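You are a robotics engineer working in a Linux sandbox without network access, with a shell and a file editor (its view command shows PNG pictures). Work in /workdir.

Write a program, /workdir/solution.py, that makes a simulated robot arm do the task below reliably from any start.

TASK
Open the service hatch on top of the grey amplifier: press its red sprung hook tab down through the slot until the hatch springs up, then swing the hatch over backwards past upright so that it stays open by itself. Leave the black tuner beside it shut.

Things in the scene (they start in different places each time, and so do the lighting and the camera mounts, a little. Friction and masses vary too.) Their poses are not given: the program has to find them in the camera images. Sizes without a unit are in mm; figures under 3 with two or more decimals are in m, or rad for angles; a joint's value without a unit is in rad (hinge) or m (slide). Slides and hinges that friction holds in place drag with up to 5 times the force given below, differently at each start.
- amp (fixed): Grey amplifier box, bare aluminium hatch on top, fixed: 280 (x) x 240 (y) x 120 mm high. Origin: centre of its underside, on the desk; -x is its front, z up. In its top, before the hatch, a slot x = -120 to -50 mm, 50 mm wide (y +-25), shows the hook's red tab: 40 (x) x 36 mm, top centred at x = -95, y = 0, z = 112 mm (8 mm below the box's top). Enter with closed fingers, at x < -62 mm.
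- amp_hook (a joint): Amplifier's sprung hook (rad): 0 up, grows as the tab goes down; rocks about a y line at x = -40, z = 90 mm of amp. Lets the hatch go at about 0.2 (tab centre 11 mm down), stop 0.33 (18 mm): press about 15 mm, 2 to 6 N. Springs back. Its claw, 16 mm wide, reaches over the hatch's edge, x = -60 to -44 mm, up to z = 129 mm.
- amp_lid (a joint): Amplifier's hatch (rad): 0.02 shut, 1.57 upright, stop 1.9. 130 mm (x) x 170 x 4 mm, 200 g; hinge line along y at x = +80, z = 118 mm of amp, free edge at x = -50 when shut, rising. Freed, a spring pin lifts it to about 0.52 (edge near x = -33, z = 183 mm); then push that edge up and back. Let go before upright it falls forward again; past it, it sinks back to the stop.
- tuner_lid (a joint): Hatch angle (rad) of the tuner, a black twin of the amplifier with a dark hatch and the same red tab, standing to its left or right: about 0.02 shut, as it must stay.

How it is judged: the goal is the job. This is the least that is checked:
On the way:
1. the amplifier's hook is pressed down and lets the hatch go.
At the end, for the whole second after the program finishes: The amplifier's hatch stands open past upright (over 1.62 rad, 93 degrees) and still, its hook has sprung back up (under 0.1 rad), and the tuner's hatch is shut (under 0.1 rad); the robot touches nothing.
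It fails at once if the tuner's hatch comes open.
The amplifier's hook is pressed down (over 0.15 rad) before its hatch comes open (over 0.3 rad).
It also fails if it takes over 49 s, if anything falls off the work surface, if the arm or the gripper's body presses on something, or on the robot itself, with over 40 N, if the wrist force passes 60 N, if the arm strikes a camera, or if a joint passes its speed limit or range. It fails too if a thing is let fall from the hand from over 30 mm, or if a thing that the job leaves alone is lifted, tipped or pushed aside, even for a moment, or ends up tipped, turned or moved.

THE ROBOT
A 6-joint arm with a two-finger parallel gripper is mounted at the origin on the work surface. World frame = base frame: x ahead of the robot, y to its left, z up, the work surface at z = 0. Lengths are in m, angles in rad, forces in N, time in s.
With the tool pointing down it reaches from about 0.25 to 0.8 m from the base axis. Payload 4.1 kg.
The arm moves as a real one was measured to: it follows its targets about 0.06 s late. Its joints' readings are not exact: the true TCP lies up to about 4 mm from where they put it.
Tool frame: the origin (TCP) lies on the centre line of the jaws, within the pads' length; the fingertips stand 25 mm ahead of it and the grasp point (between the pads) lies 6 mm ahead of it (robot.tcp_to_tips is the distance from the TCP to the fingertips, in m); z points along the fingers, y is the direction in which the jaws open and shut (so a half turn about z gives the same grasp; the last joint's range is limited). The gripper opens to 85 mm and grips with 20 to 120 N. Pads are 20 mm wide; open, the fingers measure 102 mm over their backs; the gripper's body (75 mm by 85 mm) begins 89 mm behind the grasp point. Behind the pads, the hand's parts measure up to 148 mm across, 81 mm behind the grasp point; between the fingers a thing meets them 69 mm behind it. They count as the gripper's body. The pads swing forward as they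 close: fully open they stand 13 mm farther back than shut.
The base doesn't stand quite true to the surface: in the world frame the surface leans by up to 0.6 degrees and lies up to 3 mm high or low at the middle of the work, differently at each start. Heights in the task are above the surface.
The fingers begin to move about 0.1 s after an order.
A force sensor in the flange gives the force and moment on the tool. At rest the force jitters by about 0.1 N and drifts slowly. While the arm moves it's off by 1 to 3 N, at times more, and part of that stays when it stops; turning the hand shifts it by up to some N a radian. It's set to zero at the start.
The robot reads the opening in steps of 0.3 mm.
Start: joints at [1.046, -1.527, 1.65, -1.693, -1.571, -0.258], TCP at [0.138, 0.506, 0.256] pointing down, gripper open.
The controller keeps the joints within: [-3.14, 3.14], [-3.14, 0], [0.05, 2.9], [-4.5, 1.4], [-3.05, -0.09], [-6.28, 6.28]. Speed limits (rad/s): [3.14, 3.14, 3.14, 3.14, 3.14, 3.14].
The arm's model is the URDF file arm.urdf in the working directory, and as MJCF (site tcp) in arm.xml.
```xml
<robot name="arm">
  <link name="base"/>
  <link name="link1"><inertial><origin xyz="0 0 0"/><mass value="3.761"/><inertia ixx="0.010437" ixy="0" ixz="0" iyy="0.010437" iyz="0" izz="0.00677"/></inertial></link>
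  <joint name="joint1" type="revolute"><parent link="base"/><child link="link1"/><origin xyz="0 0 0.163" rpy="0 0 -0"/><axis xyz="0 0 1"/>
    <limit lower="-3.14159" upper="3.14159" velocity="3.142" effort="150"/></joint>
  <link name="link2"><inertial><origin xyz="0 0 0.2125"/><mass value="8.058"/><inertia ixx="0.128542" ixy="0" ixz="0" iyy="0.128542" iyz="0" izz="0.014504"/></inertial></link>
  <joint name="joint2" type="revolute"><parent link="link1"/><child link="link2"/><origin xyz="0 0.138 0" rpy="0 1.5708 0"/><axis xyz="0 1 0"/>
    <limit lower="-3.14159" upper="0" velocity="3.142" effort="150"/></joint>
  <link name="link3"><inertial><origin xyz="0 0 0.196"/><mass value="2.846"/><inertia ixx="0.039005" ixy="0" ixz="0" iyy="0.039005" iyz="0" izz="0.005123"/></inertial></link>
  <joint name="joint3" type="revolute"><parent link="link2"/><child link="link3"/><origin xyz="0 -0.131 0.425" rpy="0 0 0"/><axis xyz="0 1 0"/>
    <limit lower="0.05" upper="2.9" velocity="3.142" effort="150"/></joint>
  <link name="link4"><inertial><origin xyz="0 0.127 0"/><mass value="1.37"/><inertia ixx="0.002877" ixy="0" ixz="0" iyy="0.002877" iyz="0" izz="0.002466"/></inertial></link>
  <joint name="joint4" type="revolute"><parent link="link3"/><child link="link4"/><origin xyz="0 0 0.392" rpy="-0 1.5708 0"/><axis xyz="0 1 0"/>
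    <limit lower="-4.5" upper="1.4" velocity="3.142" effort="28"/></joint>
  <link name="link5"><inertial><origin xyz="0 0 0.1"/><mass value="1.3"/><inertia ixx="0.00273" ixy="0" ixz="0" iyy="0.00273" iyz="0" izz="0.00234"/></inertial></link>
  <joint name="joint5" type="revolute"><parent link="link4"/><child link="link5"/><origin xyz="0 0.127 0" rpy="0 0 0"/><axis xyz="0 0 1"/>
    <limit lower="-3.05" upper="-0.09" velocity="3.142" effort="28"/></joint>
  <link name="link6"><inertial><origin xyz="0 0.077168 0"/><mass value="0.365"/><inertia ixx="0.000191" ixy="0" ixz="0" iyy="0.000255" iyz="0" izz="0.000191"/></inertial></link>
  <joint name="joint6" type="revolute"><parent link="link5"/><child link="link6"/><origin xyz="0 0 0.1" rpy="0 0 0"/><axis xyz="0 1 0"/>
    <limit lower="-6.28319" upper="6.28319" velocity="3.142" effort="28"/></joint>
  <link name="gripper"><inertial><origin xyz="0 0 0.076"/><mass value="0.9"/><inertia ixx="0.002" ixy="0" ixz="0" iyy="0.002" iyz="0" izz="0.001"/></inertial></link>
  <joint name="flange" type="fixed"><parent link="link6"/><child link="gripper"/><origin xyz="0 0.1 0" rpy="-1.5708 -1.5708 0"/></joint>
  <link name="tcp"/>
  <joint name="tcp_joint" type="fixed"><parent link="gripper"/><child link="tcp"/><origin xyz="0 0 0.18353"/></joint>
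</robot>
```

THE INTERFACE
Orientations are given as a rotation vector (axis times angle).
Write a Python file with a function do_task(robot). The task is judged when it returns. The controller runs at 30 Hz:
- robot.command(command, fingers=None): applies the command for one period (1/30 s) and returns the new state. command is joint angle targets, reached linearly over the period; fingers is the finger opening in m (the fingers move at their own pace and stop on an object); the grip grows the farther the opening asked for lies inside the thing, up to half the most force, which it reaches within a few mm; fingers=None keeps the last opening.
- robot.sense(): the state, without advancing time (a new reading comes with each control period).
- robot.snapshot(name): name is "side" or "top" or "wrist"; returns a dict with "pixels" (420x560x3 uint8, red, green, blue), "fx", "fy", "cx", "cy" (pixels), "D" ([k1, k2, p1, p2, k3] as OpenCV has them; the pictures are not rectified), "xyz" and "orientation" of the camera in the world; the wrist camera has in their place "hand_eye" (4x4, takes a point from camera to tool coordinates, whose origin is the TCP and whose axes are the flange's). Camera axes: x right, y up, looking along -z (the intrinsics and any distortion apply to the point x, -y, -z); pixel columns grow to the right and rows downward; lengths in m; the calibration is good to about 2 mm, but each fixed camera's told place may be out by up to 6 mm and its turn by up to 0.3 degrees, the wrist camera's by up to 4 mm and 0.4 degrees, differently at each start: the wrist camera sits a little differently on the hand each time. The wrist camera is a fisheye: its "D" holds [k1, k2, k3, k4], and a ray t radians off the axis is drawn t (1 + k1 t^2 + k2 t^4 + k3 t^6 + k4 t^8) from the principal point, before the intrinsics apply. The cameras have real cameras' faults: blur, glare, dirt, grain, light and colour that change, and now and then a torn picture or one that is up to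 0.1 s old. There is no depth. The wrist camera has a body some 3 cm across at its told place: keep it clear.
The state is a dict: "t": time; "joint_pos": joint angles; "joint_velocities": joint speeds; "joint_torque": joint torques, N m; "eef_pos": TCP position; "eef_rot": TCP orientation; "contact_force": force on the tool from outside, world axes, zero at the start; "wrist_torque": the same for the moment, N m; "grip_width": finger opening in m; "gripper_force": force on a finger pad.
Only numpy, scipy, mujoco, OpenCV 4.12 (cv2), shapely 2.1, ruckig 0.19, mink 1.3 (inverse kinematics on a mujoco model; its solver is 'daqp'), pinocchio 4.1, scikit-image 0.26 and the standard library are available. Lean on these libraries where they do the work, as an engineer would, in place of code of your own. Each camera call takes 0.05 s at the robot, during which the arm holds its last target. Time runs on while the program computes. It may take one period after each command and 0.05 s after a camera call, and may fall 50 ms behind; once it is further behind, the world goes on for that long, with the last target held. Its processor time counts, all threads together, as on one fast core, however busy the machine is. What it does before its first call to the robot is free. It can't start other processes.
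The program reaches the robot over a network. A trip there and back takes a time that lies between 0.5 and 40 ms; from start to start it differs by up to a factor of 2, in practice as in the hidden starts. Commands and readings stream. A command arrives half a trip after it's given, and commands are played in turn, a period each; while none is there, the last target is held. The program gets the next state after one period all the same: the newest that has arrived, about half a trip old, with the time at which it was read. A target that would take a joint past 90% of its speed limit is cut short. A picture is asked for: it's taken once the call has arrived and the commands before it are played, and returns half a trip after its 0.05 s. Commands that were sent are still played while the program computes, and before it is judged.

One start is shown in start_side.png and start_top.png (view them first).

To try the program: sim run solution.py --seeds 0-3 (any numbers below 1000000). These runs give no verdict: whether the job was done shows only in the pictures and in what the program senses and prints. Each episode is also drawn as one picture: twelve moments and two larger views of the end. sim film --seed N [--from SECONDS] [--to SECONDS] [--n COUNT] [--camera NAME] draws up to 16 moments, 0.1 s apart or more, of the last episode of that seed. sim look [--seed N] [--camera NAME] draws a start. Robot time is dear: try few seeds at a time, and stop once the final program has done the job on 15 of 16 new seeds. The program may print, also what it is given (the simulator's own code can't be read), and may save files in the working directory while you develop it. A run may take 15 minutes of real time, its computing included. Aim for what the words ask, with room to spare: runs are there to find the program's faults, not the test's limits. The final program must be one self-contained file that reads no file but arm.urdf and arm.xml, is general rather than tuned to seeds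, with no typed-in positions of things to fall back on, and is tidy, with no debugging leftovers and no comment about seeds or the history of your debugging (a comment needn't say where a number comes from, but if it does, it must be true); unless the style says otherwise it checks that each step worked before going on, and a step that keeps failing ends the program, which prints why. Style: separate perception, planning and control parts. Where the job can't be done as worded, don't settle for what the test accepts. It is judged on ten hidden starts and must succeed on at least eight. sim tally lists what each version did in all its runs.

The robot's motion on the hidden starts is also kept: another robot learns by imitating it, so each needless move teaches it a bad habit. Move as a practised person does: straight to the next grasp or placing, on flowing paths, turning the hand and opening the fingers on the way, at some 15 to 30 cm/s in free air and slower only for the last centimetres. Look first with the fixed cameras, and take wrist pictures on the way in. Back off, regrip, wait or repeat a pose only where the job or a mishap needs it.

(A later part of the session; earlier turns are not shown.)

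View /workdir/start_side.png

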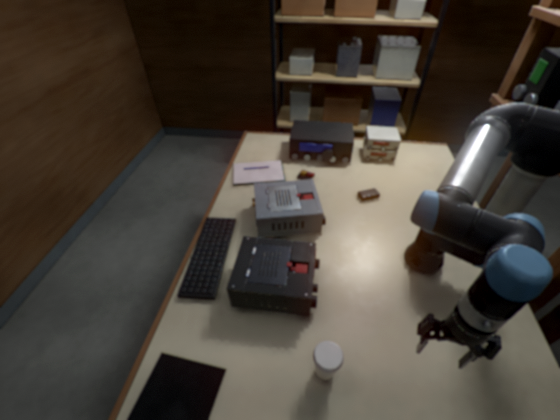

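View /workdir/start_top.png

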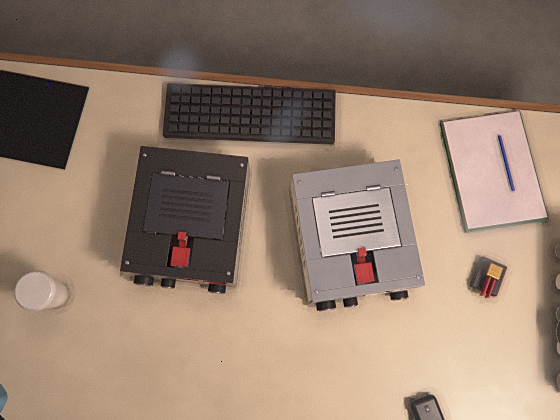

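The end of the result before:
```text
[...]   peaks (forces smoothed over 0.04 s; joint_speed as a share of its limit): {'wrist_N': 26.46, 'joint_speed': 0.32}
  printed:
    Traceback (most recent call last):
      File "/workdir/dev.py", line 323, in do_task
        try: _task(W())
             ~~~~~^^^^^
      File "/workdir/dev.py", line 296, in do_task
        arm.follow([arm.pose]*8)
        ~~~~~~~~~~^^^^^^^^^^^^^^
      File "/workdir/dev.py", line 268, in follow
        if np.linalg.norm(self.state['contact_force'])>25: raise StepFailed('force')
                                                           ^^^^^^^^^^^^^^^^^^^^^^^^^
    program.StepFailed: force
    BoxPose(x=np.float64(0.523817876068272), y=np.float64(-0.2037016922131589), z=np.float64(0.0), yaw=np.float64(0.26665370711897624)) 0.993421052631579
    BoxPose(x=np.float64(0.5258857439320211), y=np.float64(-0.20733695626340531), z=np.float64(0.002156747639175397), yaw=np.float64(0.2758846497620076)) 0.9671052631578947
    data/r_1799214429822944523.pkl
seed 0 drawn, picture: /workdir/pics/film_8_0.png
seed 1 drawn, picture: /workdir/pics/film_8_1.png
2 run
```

```bash
cd /workdir; cat > an.py <<'E'
import pickle,glob,sys,numpy as np,cv2,mujoco
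from scipy.spatial.transform import Rotation as R
m=mujoco.MjModel.from_xml_path('arm.xml');d=mujoco.MjData(m)
np.set_printoptions(precision=2,suppress=True,linewidth=200)
fs=sorted(glob.glob('data/r_*'))[-int(sys.argv[1]):]
t0,t1=map(float,sys.argv[2:4]); ims=[]
for f in fs:
    L=pickle.load(open(f,'rb')); print(f,[(n,round(s['t'],2)) for n,_,s in L['shots']])
    for q,s in L['steps']:
        if t0<s['t']<t1:
            d.qpos[:]=q;mujoco.mj_kinematics(m,d)
            print(f"{s['t']:.3f} cmd {d.site_xpos[0][2]*1e3-25:.1f}",s['eef_pos']*1e3-[0,0,25],s['contact_force'],s['wrist_torque'])
    ims+=[r['pixels'][...,::-1] for n,r,s in L['shots'][1:]]
while len(ims)%3: ims.append(ims[0]*0)
cv2.imwrite('m.png',np.vstack([np.hstack(ims[i:i+3]) for i in range(0,len(ims),3)]))
E
python an.py 2 2.3 7
```

View /workdir/m.png

View /workdir/pics/film_8_1.png

```text
data/r_1799214428648208961.pkl [('top', 0.05), ('wrist', 2.29), ('wrist', 4.88)]
2.325 cmd 155.0 [463.91 214.43 154.98] [ 5.09 -7.86  0.07] [-0.26 -0.18 -0.08]
2.358 cmd 154.7 [463.9  214.44 154.96] [ 5.06 -7.51  0.1 ] [-0.27 -0.18 -0.08]
2.392 cmd 154.0 [463.86 214.47 154.83] [ 5.21 -7.9   0.07] [-0.27 -0.2  -0.08]
2.425 cmd 152.7 [463.72 214.54 154.42] [ 5.27 -7.81  0.62] [-0.28 -0.21 -0.08]
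2.458 cmd 150.7 [463.39 214.59 153.47] [ 5.61 -7.9   0.75] [-0.28 -0.21 -0.09]
2.492 cmd 148.1 [462.88 214.72 151.95] [ 5.26 -8.3   0.48] [-0.29 -0.23 -0.08]
2.525 cmd 145.1 [462.11 214.9  149.79] [ 4.98 -8.24  1.14] [-0.28 -0.21 -0.08]
2.558 cmd 142.0 [461.16 215.09 147.1 ] [ 5.46 -7.92  1.1 ] [-0.27 -0.19 -0.08]
2.592 cmd 139.0 [460.24 215.28 144.1 ] [ 4.68 -7.86  0.34] [-0.26 -0.16 -0.09]
2.625 cmd 136.2 [459.49 215.43 141.03] [ 5.14 -8.23 -0.  ] [-0.26 -0.14 -0.08]
2.658 cmd 134.0 [459.03 215.5  138.09] [ 5.03 -7.75 -0.1 ] [-0.26 -0.14 -0.09]
2.692 cmd 132.4 [458.83 215.53 135.52] [ 4.8  -7.94 -0.53] [-0.27 -0.15 -0.08]
2.725 cmd 131.5 [458.74 215.52 133.48] [ 5.39 -7.6  -1.26] [-0.27 -0.17 -0.08]
2.758 cmd 130.8 [458.71 215.52 132.05] [ 5.67 -7.41 -0.69] [-0.27 -0.19 -0.08]
2.792 cmd 130.3 [458.78 215.52 131.17] [ 5.38 -7.57 -0.22] [-0.27 -0.19 -0.08]
2.825 cmd 129.8 [458.79 215.52 130.53] [ 5.17 -7.87  0.32] [-0.27 -0.18 -0.08]
2.858 cmd 129.3 [458.83 215.52 130.04] [ 5.11 -8.03  0.48] [-0.27 -0.18 -0.08]
2.892 cmd 128.8 [458.86 215.52 129.58] [ 5.33 -8.33  0.49] [-0.27 -0.19 -0.09]
2.925 cmd 128.3 [458.88 215.53 129.11] [ 5.87 -7.97  0.19] [-0.26 -0.19 -0.08]
2.958 cmd 127.8 [458.89 215.53 128.64] [ 5.46 -7.69  0.6 ] [-0.26 -0.2  -0.08]
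2.992 cmd 127.4 [458.88 215.53 128.15] [ 5.26 -7.98  0.26] [-0.26 -0.19 -0.08]
3.025 cmd 126.9 [458.89 215.53 127.67] [ 5.43 -8.05  0.5 ] [-0.27 -0.19 -0.08]
3.058 cmd 126.4 [458.89 215.53 127.18] [ 5.82 -7.79  0.3 ] [-0.27 -0.2  -0.09]
3.092 cmd 125.9 [458.88 215.53 126.68] [ 5.65 -7.31  0.31] [-0.26 -0.2  -0.09]
3.125 cmd 125.4 [458.89 215.53 126.19] [ 5.61 -7.8  -0.05] [-0.27 -0.2  -0.08]
3.158 cmd 124.9 [458.89 215.53 125.69] [ 5.25 -8.1  -0.18] [-0.28 -0.19 -0.08]
3.192 cmd 124.4 [458.89 215.53 125.2 ] [ 5.43 -8.31  0.31] [-0.28 -0.19 -0.09]
3.225 cmd 123.9 [458.88 215.53 124.71] [ 5.4  -8.36  0.62] [-0.26 -0.18 -0.08]
3.258 cmd 123.4 [458.89 215.53 124.21] [ 5.52 -7.76  0.57] [-0.26 -0.19 -0.08]
3.292 cmd 122.9 [458.88 215.53 123.71] [ 5.17 -7.86  0.39] [-0.26 -0.18 -0.08]
3.325 cmd 122.4 [458.89 215.53 123.22] [ 5.46 -8.16  0.31] [-0.27 -0.17 -0.08]
3.358 cmd 121.9 [458.89 215.53 122.72] [ 4.97 -8.27  0.25] [-0.28 -0.18 -0.08]
3.392 cmd 121.4 [458.89 215.53 122.23] [ 5.07 -8.02  0.58] [-0.27 -0.18 -0.08]
3.425 cmd 120.9 [458.88 215.53 121.73] [ 5.03 -8.05  0.37] [-0.27 -0.18 -0.08]
3.458 cmd 120.4 [458.89 215.53 121.24] [ 4.94 -7.6   0.7 ] [-0.26 -0.18 -0.07]
3.492 cmd 119.9 [458.88 215.53 120.74] [ 4.9  -7.46  0.44] [-0.26 -0.17 -0.07]
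3.525 cmd 119.4 [458.89 215.53 120.24] [ 5.35 -7.6   0.1 ] [-0.26 -0.17 -0.08]
3.558 cmd 118.9 [458.89 215.53 119.75] [ 5.14 -8.04  0.26] [-0.27 -0.19 -0.09]
3.592 cmd 118.4 [458.89 215.53 119.25] [ 5.05 -7.49  0.2 ] [-0.26 -0.19 -0.08]
3.625 cmd 117.9 [458.89 215.53 118.75] [ 5.09 -8.12 -0.22] [-0.27 -0.18 -0.07]
3.658 cmd 117.4 [458.89 215.53 118.25] [ 5.17 -8.16 -0.08] [-0.27 -0.18 -0.09]
3.692 cmd 116.9 [458.89 215.53 117.75] [ 4.98 -8.06  1.12] [-0.25 -0.13 -0.09]
3.725 cmd 116.4 [458.85 215.59 117.31] [ 1.63 -7.44  4.16] [-0.1   0.8  -0.07]
3.758 cmd 115.9 [458.74 215.63 116.82] [ 0.66 -7.17  4.96] [-0.05  1.23 -0.09]
3.792 cmd 115.4 [458.65 215.68 116.33] [ 0.17 -7.35  5.32] [-0.03  1.37 -0.07]
3.825 cmd 114.9 [458.6  215.71 115.83] [-0.1  -7.19  5.54] [ 0.02  1.47 -0.09]
3.858 cmd 114.4 [458.57 215.72 115.33] [-0.59 -7.08  5.86] [ 0.04  1.57 -0.09]
3.892 cmd 113.9 [458.54 215.75 114.84] [-0.68 -6.71  5.62] [ 0.09  1.65 -0.08]
3.925 cmd 113.4 [458.51 215.77 114.34] [-1.38 -6.4   5.87] [ 0.14  1.74 -0.09]
3.958 cmd 112.9 [458.49 215.79 113.84] [-1.53 -6.36  6.24] [ 0.18  1.83 -0.09]
3.992 cmd 112.4 [458.47 215.8  113.33] [-1.83 -5.83  6.64] [ 0.19  1.92 -0.08]
4.025 cmd 111.9 [458.44 215.82 112.82] [-2.14 -5.72  6.57] [ 0.24  2.01 -0.08]
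4.058 cmd 111.4 [458.41 215.84 112.32] [-2.29 -5.85  6.97] [ 0.27  2.09 -0.08]
4.092 cmd 110.9 [458.38 215.85 111.81] [-2.56 -5.74  6.75] [ 0.3   2.18 -0.08]
4.125 cmd 110.4 [458.35 215.87 111.3 ] [-2.74 -6.32  6.86] [ 0.31  2.26 -0.08]
4.158 cmd 109.9 [458.33 215.88 110.79] [-3.06 -6.32  6.99] [ 0.36  2.37 -0.09]
4.192 cmd 109.4 [458.3  215.9  110.28] [-3.47 -5.84  7.08] [ 0.4   2.46 -0.09]
4.225 cmd 108.9 [458.26 215.92 109.76] [-3.39 -5.86  7.32] [ 0.43  2.54 -0.09]
4.258 cmd 108.4 [458.23 215.93 109.25] [-3.79 -5.89  7.55] [ 0.46  2.74 -0.09]
4.292 cmd 107.9 [458.18 215.95 108.73] [-5.05 -5.22  7.34] [ 0.52  2.91 -0.09]
4.325 cmd 107.4 [458.14 215.97 108.21] [-4.09 -5.55  6.41] [ 0.43  2.57 -0.08]
4.358 cmd 106.9 [458.17 215.97 107.71] [-4.42 -5.39  6.48] [ 0.5   2.72 -0.08]
4.392 cmd 106.4 [458.16 215.97 107.2 ] [-4.97 -5.19  6.85] [ 0.52  2.83 -0.09]
4.425 cmd 105.9 [458.13 215.98 106.68] [-5.41 -4.98  7.08] [ 0.58  2.99 -0.09]
4.458 cmd 105.4 [458.07 216.01 106.15] [-5.54 -4.86  7.34] [ 0.63  3.2  -0.1 ]
4.492 cmd 104.9 [458.   216.03 105.61] [-6.4  -4.53  7.46] [ 0.69  3.37 -0.1 ]
4.525 cmd 104.4 [457.94 216.06 105.08] [-6.9  -4.37  7.81] [ 0.72  3.54 -0.09]
4.558 cmd 103.9 [457.88 216.08 104.55] [-7.21 -4.06  7.57] [ 0.77  3.71 -0.09]
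4.592 cmd 103.4 [457.82 216.09 104.01] [-7.79 -4.32  7.54] [ 0.81  3.86 -0.1 ]
4.625 cmd 102.9 [457.77 216.12 103.48] [-8.48 -4.48  7.81] [ 0.83  3.97 -0.09]
4.658 cmd 102.4 [457.73 216.13 102.95] [-8.65 -4.4   7.84] [ 0.87  4.05 -0.09]
4.692 cmd 101.8 [457.68 216.15 102.42] [-9.37 -4.21  7.96] [ 0.92  4.19 -0.08]
4.725 cmd 101.3 [457.64 216.16 101.89] [-9.28 -3.8   7.87] [ 0.94  4.28 -0.09]
4.758 cmd 100.8 [457.6  216.17 101.37] [-9.67 -4.05  7.59] [ 0.96  4.37 -0.09]
4.792 cmd 100.3 [457.56 216.19 100.84] [-10.19  -3.89   7.59] [ 1.    4.46 -0.09]
4.825 cmd 99.8 [457.57 216.23 100.39] [-13.06  -3.64  15.6 ] [ 0.99  5.32 -0.1 ]
4.908 cmd 99.8 [457.63 216.33 100.08] [-16.37  -4.43  22.11] [ 0.77  6.38 -0.11]
data/r_1799214429822944523.pkl [('top', 0.05), ('wrist', 3.47), ('wrist', 5.98)]
2.308 cmd 218.8 [347.67 -20.84 220.11] [-2.12 -0.2   0.95] [-0.01  0.01  0.  ]
2.342 cmd 217.9 [351.35 -30.12 219.34] [-3.36  0.66  0.51] [-0.02  0.01  0.02]
2.375 cmd 217.1 [355.02 -39.38 218.54] [-3.24  0.4   1.05] [-0.01  0.01  0.01]
2.408 cmd 216.1 [358.69 -48.64 217.68] [-3.33 -0.83  0.77] [-0.01  0.01  0.01]
2.442 cmd 215.1 [362.36 -57.9  216.76] [-4.14 -0.81  0.24] [-0.02  0.01  0.02]
2.475 cmd 214.0 [366.03 -67.16 215.78] [-3.38 -0.29 -0.4 ] [-0.01  0.01  0.02]
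2.508 cmd 212.8 [369.69 -76.4  214.74] [-3.9   1.01  0.77] [-0.01  0.01  0.01]
2.542 cmd 211.6 [373.36 -85.64 213.63] [-3.87  0.45  0.35] [-0.01  0.01 -0.  ]
2.575 cmd 210.2 [377.02 -94.87 212.43] [-3.61  1.19 -0.31] [-0.01  0.01  0.01]
2.608 cmd 208.8 [ 380.67 -104.09  211.14] [-4.01  0.17  1.58] [-0.01  0.02  0.01]
2.642 cmd 207.2 [ 384.32 -113.3   209.76] [-3.02  0.04  0.86] [-0.02  0.02  0.01]
2.675 cmd 205.5 [ 387.97 -122.49  208.27] [-3.18 -0.28  1.41] [-0.01  0.01  0.  ]
2.708 cmd 203.7 [ 391.61 -131.66  206.65] [-3.63 -1.59  0.82] [-0.02  0.01  0.01]
2.742 cmd 201.6 [ 395.24 -140.81  204.89] [-4.4  -0.92  2.11] [-0.02  0.02 -0.01]
2.775 cmd 199.4 [ 398.86 -149.94  202.97] [-4.67 -0.16  1.61] [-0.01  0.01 -0.01]
2.808 cmd 196.9 [ 402.46 -159.03  200.85] [-4.36 -0.57  1.64] [-0.01  0.    0.  ]
2.842 cmd 194.1 [ 406.05 -168.07  198.51] [-3.54 -0.66  0.6 ] [-0.02  0.01 -0.01]
2.875 cmd 191.0 [ 409.61 -177.03  195.9 ] [-4.34  0.68  0.11] [-0.04  0.    0.  ]
2.908 cmd 187.5 [ 413.08 -185.8   192.99] [-4.33 -1.09  0.3 ] [-0.08 -0.01  0.01]
2.942 cmd 183.8 [ 416.4  -194.19  189.75] [-4.85 -1.27  1.18] [-0.12 -0.02  0.01]
2.975 cmd 179.9 [ 419.46 -201.99  186.2 ] [-5.18 -1.08  0.05] [-0.16 -0.05 -0.  ]
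3.008 cmd 175.9 [ 422.2  -208.96  182.4 ] [-4.99 -1.    0.45] [-0.18 -0.06 -0.  ]
3.042 cmd 171.7 [ 424.54 -214.94  178.39] [-4.15 -2.2  -0.14] [-0.2  -0.06 -0.01]
3.075 cmd 167.6 [ 426.45 -219.84  174.25] [-4.18 -2.01 -0.26] [-0.2  -0.06  0.  ]
3.108 cmd 163.8 [ 427.91 -223.6   170.11] [-3.38 -2.22 -0.25] [-0.21 -0.06 -0.  ]
3.142 cmd 160.6 [ 428.89 -226.2   166.05] [-4.03 -1.18 -0.02] [-0.17 -0.05  0.01]
3.175 cmd 158.1 [ 429.52 -227.86  162.48] [-3.82 -1.57 -0.25] [-0.14 -0.05 -0.  ]
3.208 cmd 156.4 [ 429.84 -228.7   159.51] [-3.29 -1.08 -1.62] [-0.09 -0.02 -0.01]
3.242 cmd 155.5 [ 429.99 -229.07  157.31] [-4.26 -0.14 -1.27] [-0.05  0.01 -0.  ]
3.275 cmd 155.1 [ 430.07 -229.21  155.96] [-4.01 -0.31 -0.58] [-0.03  0.01 -0.01]
3.308 cmd 155.0 [ 430.11 -229.24  155.2 ] [-4.62 -0.04 -0.33] [-0.01  0.01 -0.01]
3.342 cmd 155.0 [ 430.13 -229.24  154.87] [-4.74 -0.15 -0.06] [-0.01  0.01 -0.  ]
3.375 cmd 155.0 [ 430.17 -229.24  154.82] [-4.79 -0.14  0.38] [-0.01  0.01 -0.  ]
3.408 cmd 155.0 [ 430.21 -229.25  154.87] [-4.49 -0.37  0.68] [-0.01  0.01  0.  ]
3.500 cmd 155.0 [ 430.24 -229.26  154.97] [-4.55  0.    0.43] [-0.01  0.01 -0.  ]
3.533 cmd 154.7 [ 430.25 -229.27  154.96] [-4.76 -0.07  0.61] [-0.01  0.02 -0.  ]
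3.567 cmd 154.0 [ 430.3  -229.33  154.83] [-4.74 -0.14  0.38] [ 0.    0.01 -0.01]
3.600 cmd 152.7 [ 430.39 -229.48  154.42] [-4.42 -0.07  0.45] [ 0.02  0.02 -0.  ]
3.633 cmd 150.6 [ 430.57 -229.77  153.51] [-4.27 -0.12  0.62] [ 0.02  0.03 -0.01]
3.667 cmd 147.9 [ 430.82 -230.23  151.87] [-4.89  0.14  0.82] [ 0.02  0.02 -0.01]
3.700 cmd 144.9 [ 431.13 -230.85  149.64] [-4.58 -0.41  0.27] [-0.    0.02 -0.  ]
3.733 cmd 141.6 [ 431.51 -231.57  146.91] [-4.13 -0.02  0.48] [-0.01  0.01  0.  ]
3.767 cmd 138.4 [ 431.87 -232.3   143.81] [-4.28  0.29  0.06] [-0.03 -0.   -0.  ]
3.800 cmd 135.2 [ 432.16 -232.93  140.54] [-3.61 -0.44  0.38] [-0.04  0.    0.  ]
3.833 cmd 132.3 [ 432.38 -233.39  137.29] [-4.38 -0.54 -0.15] [-0.04 -0.01 -0.01]
3.867 cmd 130.0 [ 432.48 -233.64  134.2 ] [-4.59 -0.48 -0.53] [-0.05 -0.01 -0.01]
3.900 cmd 128.3 [ 432.48 -233.71  131.5 ] [-4.9  -0.36 -0.3 ] [-0.02 -0.   -0.  ]
3.933 cmd 127.3 [ 432.45 -233.69  129.42] [-4.81 -0.2  -1.03] [-0.01  0.    0.  ]
3.967 cmd 126.6 [ 432.43 -233.66  127.9 ] [-4.48 -0.28 -1.  ] [-0.01  0.02 -0.01]
4.000 cmd 126.1 [ 432.48 -233.71  126.97] [-4.59 -0.19 -0.29] [-0.01  0.01 -0.  ]
4.033 cmd 125.6 [ 432.48 -233.71  126.3 ] [-4.61 -0.14 -0.02] [-0.01  0.02  0.  ]
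4.067 cmd 125.1 [ 432.5  -233.72  125.8 ] [-4.12  0.13  0.33] [-0.01  0.01 -0.  ]
4.100 cmd 124.6 [ 432.53 -233.74  125.34] [-4.53 -0.13 -0.12] [-0.02  0.02 -0.01]
4.133 cmd 124.1 [ 432.54 -233.75  124.87] [-4.17 -0.37  0.2 ] [-0.01  0.   -0.01]
4.167 cmd 123.6 [ 432.55 -233.76  124.4 ] [-4.54 -0.26  0.24] [-0.01  0.01 -0.  ]
4.200 cmd 123.1 [ 432.55 -233.76  123.92] [-4.39 -0.69  0.38] [-0.01  0.01 -0.02]
4.233 cmd 122.6 [ 432.55 -233.77  123.43] [-4.18 -0.8   0.23] [-0.01  0.02 -0.01]
4.267 cmd 122.1 [ 432.56 -233.76  122.94] [-4.24 -0.49  0.5 ] [-0.02  0.01 -0.02]
4.300 cmd 121.6 [ 432.55 -233.77  122.44] [-4.43 -0.18  0.49] [-0.01  0.01 -0.  ]
4.333 cmd 121.1 [ 432.55 -233.76  121.94] [-4.57 -0.33  0.58] [ 0.01  0.01 -0.01]
4.367 cmd 120.6 [ 432.56 -233.76  121.45] [-4.45 -0.44  0.74] [-0.01  0.02 -0.01]
4.400 cmd 120.1 [ 432.55 -233.76  120.95] [-4.61 -0.34  0.63] [-0.    0.01 -0.01]
4.433 cmd 119.6 [ 432.56 -233.76  120.46] [-4.45 -0.61  0.38] [-0.01  0.02 -0.01]
4.467 cmd 119.1 [ 432.56 -233.76  119.96] [-4.42 -0.45  0.18] [-0.01  0.01 -0.01]
4.500 cmd 118.6 [ 432.55 -233.76  119.46] [-4.14 -0.46  0.85] [-0.01  0.01 -0.02]
4.533 cmd 118.1 [ 432.56 -233.76  118.97] [-4.26 -0.4   0.24] [-0.02  0.01 -0.01]
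4.567 cmd 117.7 [ 432.55 -233.76  118.46] [-4.05 -0.29  0.33] [-0.02  0.01 -0.01]
4.600 cmd 117.2 [ 432.56 -233.76  117.97] [-4.06 -0.54  0.6 ] [-0.    0.01 -0.02]
4.633 cmd 116.7 [ 432.56 -233.76  117.47] [-3.9  -0.35  0.51] [-0.02  0.01 -0.01]
4.667 cmd 116.2 [ 432.55 -233.76  116.97] [-4.3  -0.63  0.34] [-0.01  0.01 -0.01]
4.700 cmd 115.7 [ 432.55 -233.76  116.47] [-4.43 -0.7   0.25] [-0.01  0.01 -0.  ]
4.733 cmd 115.2 [ 432.55 -233.76  115.98] [-4.22 -0.33  0.57] [-0.01  0.01 -0.01]
4.767 cmd 114.7 [ 432.56 -233.76  115.48] [-4.24 -0.05  0.56] [-0.02  0.01 -0.01]
4.800 cmd 114.2 [ 432.55 -233.76  114.98] [-4.04 -0.04  0.89] [-0.01  0.02 -0.01]
4.833 cmd 113.7 [ 432.5  -233.82  114.53] [-7.02 -0.15  4.12] [0.03 0.89 0.  ]
4.867 cmd 113.2 [ 432.41 -233.87  114.06] [-8.28 -0.37  5.17] [ 0.03  1.33 -0.01]
4.900 cmd 112.7 [ 432.34 -233.9   113.6 ] [-9.22 -0.48  5.57] [-0.02  1.46  0.  ]
4.933 cmd 112.2 [ 432.3  -233.94  113.12] [-9.57 -0.72  5.47] [-0.06  1.53  0.  ]
4.967 cmd 111.7 [ 432.28 -233.97  112.64] [-9.71 -1.32  5.46] [-0.11  1.62 -0.  ]
5.000 cmd 111.2 [ 432.25 -234.    112.15] [-10.23  -1.39   6.02] [-0.14  1.71  0.  ]
5.033 cmd 110.7 [ 432.23 -234.02  111.67] [-10.22  -1.15   6.27] [-0.19  1.79  0.  ]
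5.067 cmd 110.2 [ 432.21 -234.04  111.17] [-10.67  -1.36   6.27] [-0.22  1.88  0.  ]
5.100 cmd 109.7 [ 432.19 -234.07  110.68] [-10.68  -0.79   6.2 ] [-0.26  1.97 -0.  ]
5.133 cmd 109.2 [ 432.16 -234.09  110.19] [-10.6   -1.08   6.81] [-0.3   2.05  0.01]
5.167 cmd 108.7 [ 432.14 -234.12  109.69] [-11.42  -1.23   6.89] [-0.32  2.15  0.01]
5.200 cmd 108.2 [ 432.12 -234.13  109.19] [-11.65  -1.28   6.96] [-0.36  2.23  0.02]
5.233 cmd 107.7 [ 432.1  -234.15  108.69] [-11.81  -0.84   7.06] [-0.38  2.32  0.01]
5.267 cmd 107.2 [ 432.07 -234.17  108.19] [-12.24  -1.29   6.9 ] [-0.41  2.42  0.01]
5.300 cmd 106.7 [ 432.05 -234.19  107.69] [-12.67  -1.95   7.34] [-0.44  2.52  0.01]
5.333 cmd 106.2 [ 432.02 -234.2   107.19] [-13.2   -1.66   7.3 ] [-0.46  2.61  0.01]
5.367 cmd 105.7 [ 432.   -234.22  106.69] [-13.25  -2.     7.72] [-0.49  2.71 -0.01]
5.400 cmd 105.2 [ 431.97 -234.23  106.19] [-13.59  -2.46   7.64] [-0.52  2.8  -0.  ]
5.433 cmd 104.7 [ 431.95 -234.24  105.68] [-13.77  -2.55   7.52] [-0.56  2.9  -0.  ]
5.467 cmd 104.2 [ 431.94 -234.25  105.18] [-13.81  -2.36   7.48] [-0.59  2.82 -0.  ]
5.500 cmd 103.7 [ 431.93 -234.26  104.68] [-13.99  -2.74   7.47] [-0.61  2.93  0.  ]
5.533 cmd 103.1 [ 431.9  -234.28  104.16] [-14.05  -2.38   7.92] [-0.64  3.06 -0.  ]
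5.567 cmd 102.6 [ 431.85 -234.3   103.65] [-14.45  -2.32   8.13] [-0.68  3.27  0.01]
5.600 cmd 102.1 [ 431.81 -234.31  103.14] [-16.02  -2.37   7.7 ] [-0.72  3.43  0.  ]
5.633 cmd 101.6 [ 431.76 -234.33  102.62] [-16.15  -2.62   8.09] [-0.76  3.62 -0.  ]
5.667 cmd 101.1 [ 431.69 -234.34  102.1 ] [-17.14  -3.23   8.05] [-0.8   3.84  0.  ]
5.700 cmd 100.6 [ 431.63 -234.37  101.59] [-17.72  -3.24   8.06] [-0.83  4.02  0.  ]
5.733 cmd 100.1 [ 431.58 -234.39  101.07] [-18.32  -2.97   8.46] [-0.88  4.18  0.  ]
5.767 cmd 99.6 [ 431.54 -234.4   100.55] [-18.3   -3.35   8.2 ] [-0.89  4.19  0.01]
5.800 cmd 99.1 [ 431.5  -234.41  100.04] [-18.47  -3.55   8.32] [-0.92  4.37 -0.  ]
5.833 cmd 98.6 [ 431.46 -234.43   99.52] [-19.12  -3.65   8.39] [-0.96  4.54  0.01]
5.867 cmd 98.1 [ 431.41 -234.44   99.  ] [-18.48  -3.42   8.24] [-0.94  4.43  0.  ]
5.900 cmd 97.6 [ 431.4  -234.45   98.49] [-19.92  -3.39   8.29] [-1.01  4.68  0.01]
5.933 cmd 97.1 [ 431.36 -234.48   97.99] [-21.09  -3.28  12.75] [-0.93  5.06  0.02]
6.017 cmd 97.1 [ 431.42 -234.65   97.63] [-24.44  -1.12  20.24] [-0.28  5.97  0.03]
```

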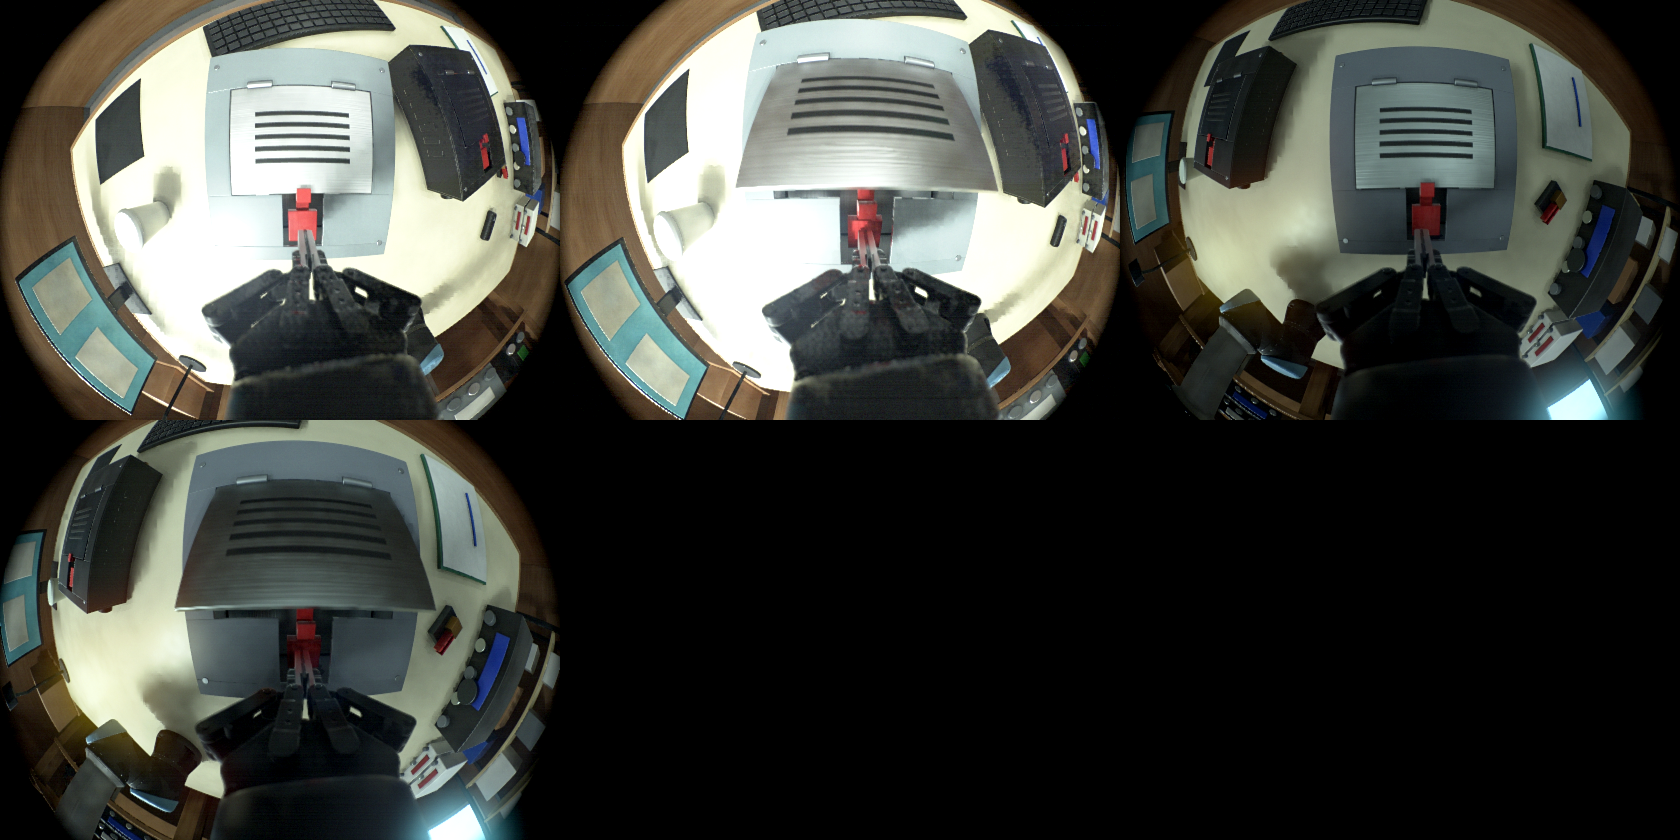

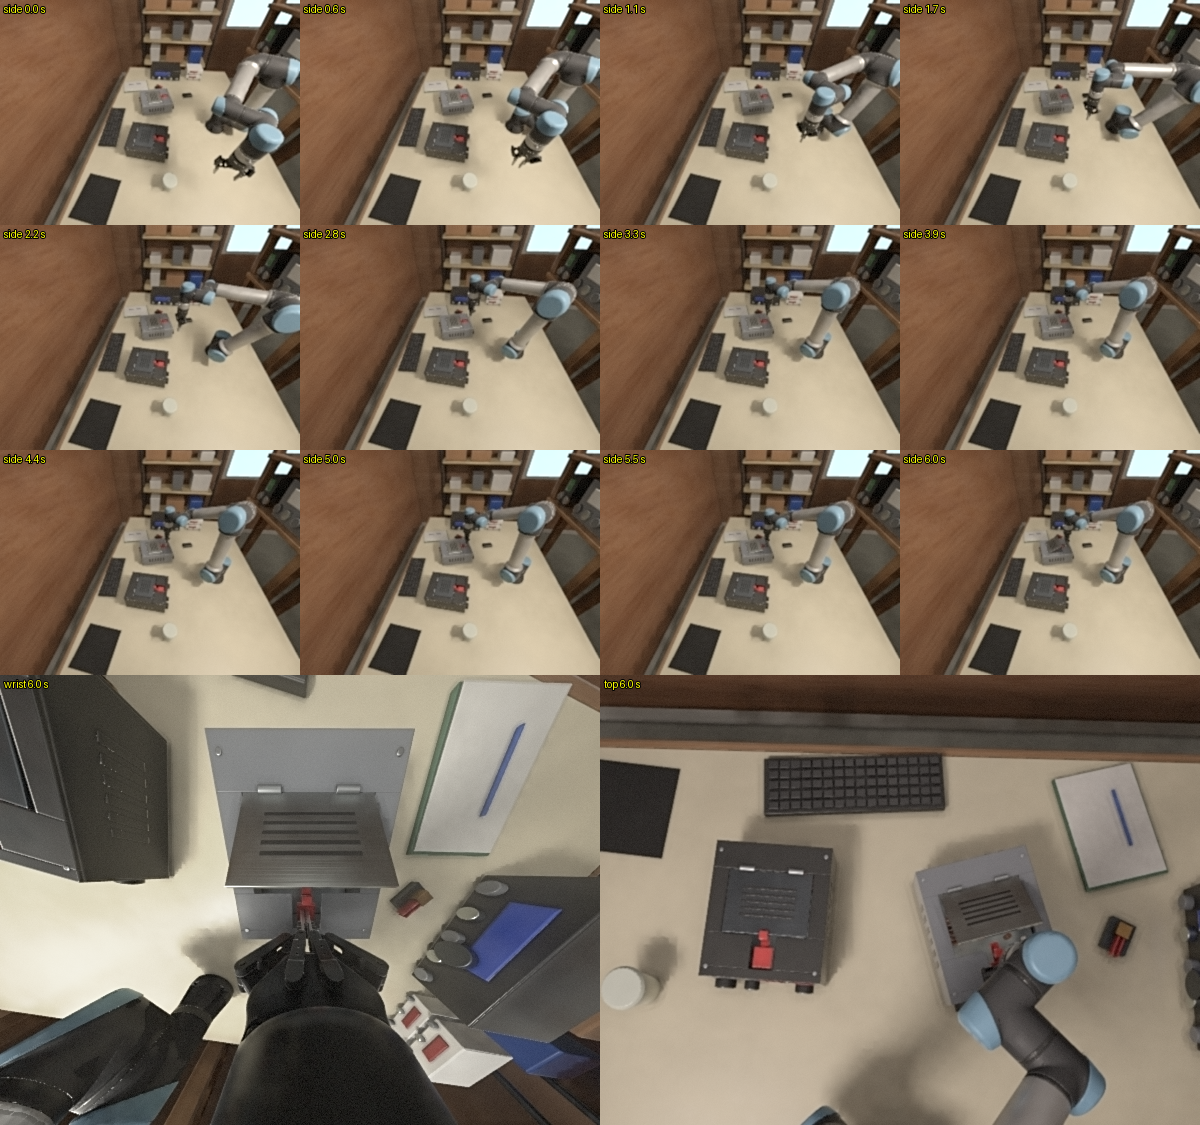

